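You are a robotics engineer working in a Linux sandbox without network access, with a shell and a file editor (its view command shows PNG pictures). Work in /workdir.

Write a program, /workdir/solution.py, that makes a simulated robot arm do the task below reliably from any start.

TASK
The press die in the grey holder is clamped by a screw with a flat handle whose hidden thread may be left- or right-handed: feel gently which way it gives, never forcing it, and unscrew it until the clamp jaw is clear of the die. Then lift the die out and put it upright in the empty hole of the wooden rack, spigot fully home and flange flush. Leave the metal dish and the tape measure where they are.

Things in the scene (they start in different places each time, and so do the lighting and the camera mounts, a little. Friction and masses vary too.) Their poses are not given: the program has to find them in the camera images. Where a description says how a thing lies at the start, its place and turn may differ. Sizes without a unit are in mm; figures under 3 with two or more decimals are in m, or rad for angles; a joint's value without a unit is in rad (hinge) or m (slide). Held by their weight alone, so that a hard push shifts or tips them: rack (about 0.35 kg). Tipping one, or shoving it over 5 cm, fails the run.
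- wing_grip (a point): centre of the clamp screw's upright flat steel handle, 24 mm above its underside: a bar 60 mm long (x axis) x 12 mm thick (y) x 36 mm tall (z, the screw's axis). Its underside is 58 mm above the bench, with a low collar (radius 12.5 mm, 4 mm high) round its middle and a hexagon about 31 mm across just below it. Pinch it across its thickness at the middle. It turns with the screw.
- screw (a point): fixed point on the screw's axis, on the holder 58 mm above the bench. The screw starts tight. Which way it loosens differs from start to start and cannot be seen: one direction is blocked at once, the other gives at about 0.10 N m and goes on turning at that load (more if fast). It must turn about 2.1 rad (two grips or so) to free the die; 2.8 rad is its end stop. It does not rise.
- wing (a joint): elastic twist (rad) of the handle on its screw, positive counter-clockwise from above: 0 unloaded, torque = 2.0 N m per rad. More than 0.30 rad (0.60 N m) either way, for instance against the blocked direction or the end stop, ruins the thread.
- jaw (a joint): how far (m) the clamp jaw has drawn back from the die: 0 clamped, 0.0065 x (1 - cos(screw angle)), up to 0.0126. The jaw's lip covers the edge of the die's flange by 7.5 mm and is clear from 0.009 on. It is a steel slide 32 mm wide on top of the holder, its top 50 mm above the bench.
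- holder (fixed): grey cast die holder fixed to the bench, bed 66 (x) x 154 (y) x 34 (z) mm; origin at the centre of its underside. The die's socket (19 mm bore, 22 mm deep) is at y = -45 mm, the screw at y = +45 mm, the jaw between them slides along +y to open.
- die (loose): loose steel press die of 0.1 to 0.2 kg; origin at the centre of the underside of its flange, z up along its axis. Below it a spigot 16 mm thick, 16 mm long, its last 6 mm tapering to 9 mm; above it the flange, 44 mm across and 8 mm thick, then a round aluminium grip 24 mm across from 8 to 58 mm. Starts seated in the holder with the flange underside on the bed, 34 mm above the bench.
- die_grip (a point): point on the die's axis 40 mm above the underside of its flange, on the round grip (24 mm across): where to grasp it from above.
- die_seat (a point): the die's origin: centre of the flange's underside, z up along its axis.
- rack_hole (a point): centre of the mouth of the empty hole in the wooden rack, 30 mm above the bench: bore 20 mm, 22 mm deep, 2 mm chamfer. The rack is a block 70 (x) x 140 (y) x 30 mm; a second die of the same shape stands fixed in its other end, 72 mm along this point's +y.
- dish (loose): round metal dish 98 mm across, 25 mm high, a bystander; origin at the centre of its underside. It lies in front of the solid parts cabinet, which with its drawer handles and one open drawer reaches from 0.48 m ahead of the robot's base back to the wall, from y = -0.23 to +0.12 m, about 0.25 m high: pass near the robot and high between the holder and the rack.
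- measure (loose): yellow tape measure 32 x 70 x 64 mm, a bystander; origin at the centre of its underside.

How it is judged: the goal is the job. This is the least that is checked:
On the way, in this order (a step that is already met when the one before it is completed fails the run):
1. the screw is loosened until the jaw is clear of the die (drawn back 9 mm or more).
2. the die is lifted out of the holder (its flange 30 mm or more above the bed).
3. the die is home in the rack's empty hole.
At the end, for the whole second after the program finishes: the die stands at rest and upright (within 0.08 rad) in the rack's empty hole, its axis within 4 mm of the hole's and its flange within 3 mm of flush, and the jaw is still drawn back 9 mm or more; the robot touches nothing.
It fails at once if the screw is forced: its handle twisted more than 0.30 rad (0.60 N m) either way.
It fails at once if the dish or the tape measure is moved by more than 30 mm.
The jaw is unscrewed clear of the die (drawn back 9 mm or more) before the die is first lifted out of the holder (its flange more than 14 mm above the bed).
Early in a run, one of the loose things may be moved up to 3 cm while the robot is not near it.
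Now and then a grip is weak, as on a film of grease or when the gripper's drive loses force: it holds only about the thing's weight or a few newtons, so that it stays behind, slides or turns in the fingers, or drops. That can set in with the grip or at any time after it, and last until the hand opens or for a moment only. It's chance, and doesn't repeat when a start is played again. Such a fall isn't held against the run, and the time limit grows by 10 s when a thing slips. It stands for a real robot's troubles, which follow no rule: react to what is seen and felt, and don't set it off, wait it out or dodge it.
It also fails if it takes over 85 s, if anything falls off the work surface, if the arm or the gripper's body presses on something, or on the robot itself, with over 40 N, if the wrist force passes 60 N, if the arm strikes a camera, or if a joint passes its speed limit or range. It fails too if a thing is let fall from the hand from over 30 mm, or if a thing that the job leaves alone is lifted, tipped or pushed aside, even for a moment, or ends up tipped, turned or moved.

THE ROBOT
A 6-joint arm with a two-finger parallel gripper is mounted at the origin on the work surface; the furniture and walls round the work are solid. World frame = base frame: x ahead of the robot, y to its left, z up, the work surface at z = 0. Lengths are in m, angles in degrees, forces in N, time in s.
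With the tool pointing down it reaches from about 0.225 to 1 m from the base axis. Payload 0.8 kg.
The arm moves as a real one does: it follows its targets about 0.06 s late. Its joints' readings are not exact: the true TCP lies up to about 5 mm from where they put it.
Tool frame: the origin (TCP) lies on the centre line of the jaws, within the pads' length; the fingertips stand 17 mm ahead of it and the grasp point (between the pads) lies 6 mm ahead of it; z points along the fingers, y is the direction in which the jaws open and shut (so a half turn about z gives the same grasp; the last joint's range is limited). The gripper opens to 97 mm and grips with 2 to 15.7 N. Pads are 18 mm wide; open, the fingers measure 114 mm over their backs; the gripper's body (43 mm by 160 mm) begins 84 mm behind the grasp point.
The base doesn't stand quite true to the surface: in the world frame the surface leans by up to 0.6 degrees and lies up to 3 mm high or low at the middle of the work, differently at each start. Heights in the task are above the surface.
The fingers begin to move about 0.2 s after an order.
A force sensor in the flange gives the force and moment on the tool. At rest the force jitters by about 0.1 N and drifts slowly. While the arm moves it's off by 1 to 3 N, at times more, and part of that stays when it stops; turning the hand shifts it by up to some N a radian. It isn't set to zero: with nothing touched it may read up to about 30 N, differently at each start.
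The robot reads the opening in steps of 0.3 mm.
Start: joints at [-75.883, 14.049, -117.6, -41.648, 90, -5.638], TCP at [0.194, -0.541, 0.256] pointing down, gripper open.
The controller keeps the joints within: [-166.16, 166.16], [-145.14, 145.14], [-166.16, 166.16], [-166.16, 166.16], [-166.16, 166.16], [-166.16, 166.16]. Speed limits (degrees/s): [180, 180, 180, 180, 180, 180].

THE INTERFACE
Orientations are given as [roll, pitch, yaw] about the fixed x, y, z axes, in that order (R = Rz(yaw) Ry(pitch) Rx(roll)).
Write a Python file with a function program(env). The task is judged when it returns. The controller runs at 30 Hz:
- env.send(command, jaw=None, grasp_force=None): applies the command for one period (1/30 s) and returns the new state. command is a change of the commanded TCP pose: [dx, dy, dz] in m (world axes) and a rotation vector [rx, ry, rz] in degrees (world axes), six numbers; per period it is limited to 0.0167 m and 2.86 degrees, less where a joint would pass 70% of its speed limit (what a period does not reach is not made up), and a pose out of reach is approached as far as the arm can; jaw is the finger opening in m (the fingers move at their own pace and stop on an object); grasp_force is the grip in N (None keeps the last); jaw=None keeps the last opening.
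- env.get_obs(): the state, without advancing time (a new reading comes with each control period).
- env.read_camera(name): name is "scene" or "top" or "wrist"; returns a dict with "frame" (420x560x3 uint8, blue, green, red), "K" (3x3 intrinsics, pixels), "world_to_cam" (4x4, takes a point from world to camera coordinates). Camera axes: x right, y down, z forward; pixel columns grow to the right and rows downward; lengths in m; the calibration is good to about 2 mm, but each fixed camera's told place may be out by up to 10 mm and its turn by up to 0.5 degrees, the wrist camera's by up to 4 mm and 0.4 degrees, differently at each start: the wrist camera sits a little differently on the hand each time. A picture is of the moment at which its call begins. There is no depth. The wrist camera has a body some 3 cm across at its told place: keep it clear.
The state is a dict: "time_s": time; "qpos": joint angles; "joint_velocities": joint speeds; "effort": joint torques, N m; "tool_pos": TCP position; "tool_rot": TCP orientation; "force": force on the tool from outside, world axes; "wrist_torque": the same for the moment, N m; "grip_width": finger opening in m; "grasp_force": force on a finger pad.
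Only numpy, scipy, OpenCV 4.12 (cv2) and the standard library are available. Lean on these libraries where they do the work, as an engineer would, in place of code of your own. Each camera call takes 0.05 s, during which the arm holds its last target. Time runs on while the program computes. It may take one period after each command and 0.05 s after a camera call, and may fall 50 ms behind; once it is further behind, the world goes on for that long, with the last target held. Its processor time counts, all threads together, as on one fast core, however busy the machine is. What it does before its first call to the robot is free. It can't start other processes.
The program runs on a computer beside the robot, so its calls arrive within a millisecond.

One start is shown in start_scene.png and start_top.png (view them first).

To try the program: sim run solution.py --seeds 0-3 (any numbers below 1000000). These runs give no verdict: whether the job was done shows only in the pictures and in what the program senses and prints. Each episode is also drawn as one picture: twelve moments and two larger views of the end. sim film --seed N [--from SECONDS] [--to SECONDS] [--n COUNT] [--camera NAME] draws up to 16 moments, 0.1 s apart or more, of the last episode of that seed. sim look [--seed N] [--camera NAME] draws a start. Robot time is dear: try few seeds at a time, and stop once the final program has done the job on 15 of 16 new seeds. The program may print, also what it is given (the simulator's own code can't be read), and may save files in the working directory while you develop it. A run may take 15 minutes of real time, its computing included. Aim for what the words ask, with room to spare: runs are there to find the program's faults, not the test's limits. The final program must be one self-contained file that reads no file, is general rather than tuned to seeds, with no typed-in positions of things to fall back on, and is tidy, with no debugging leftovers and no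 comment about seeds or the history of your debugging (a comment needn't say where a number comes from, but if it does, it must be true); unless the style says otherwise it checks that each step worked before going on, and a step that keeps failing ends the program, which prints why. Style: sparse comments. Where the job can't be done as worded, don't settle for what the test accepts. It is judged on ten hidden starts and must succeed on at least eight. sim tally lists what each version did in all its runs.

View /workdir/start_scene.png

View /workdir/start_top.png

```bash
cd /workdir; ls -la; sim --help; sim run --help; sim look --help; sim film --help; nproc; python3 -c "import cv2,scipy,numpy;print(cv2.__version__,scipy.__version__,numpy.__version__)"
```

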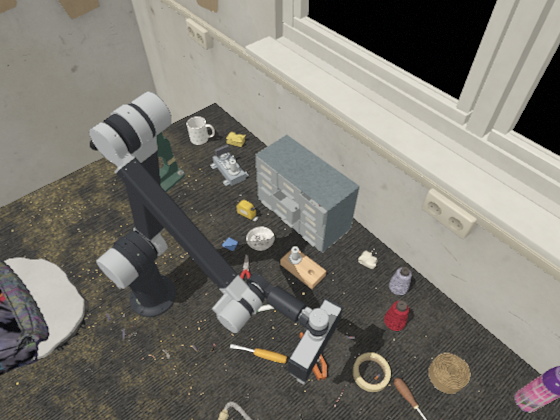

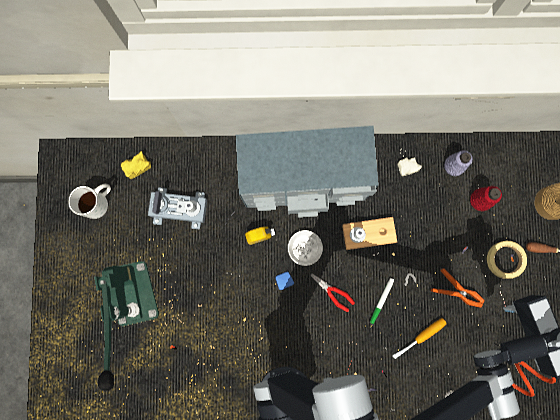

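```text
total 800
drwxr-xr-x  3 agent agent   4096 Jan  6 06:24 .
drwxr-xr-x 23 root  root    4096 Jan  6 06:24 ..
drwxr-xr-x  2 agent agent   4096 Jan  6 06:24 pics
-rw-r--r--  1 agent agent 381585 Jan  1  1970 start_scene.png
-rw-r--r--  1 agent agent 420241 Jan  1  1970 start_top.png
usage: sim [-h] {run,look,film,tally} ...

positional arguments:
  {run,look,film,tally}

options:
  -h, --help            show this help message and exit
usage: sim run [-h] [--seeds SEEDS] [--film] program

positional arguments:
  program

options:
  -h, --help     show this help message and exit
  --seeds SEEDS
  --film
usage: sim look [-h] [--seed SEED] [--camera CAMERA]

options:
  -h, --help       show this help message and exit
  --seed SEED
  --camera CAMERA
usage: sim film [-h] [--seed SEED] [--from START] [--to STOP] [--n N]
                [--camera CAMERA]

options:
  -h, --help       show this help message and exit
  --seed SEED
  --from START
  --to STOP
  --n N
  --camera CAMERA
4
4.12.0 1.16.1 2.3.5
```

```bash
cd /workdir; for s in 1 2 3 4 5 6; do sim look --seed $s --camera top; done; sim look --seed 1 --camera wrist; ls pics; sim tally
```

```text
picture: /workdir/pics/look_1.png
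picture: /workdir/pics/look_2.png
picture: /workdir/pics/look_3.png
picture: /workdir/pics/look_4.png
picture: /workdir/pics/look_5.png
picture: /workdir/pics/look_6.png
picture: /workdir/pics/look_7.png
look_1.png
look_2.png
look_3.png
look_4.png
look_5.png
look_6.png
look_7.png
no runs yet
```

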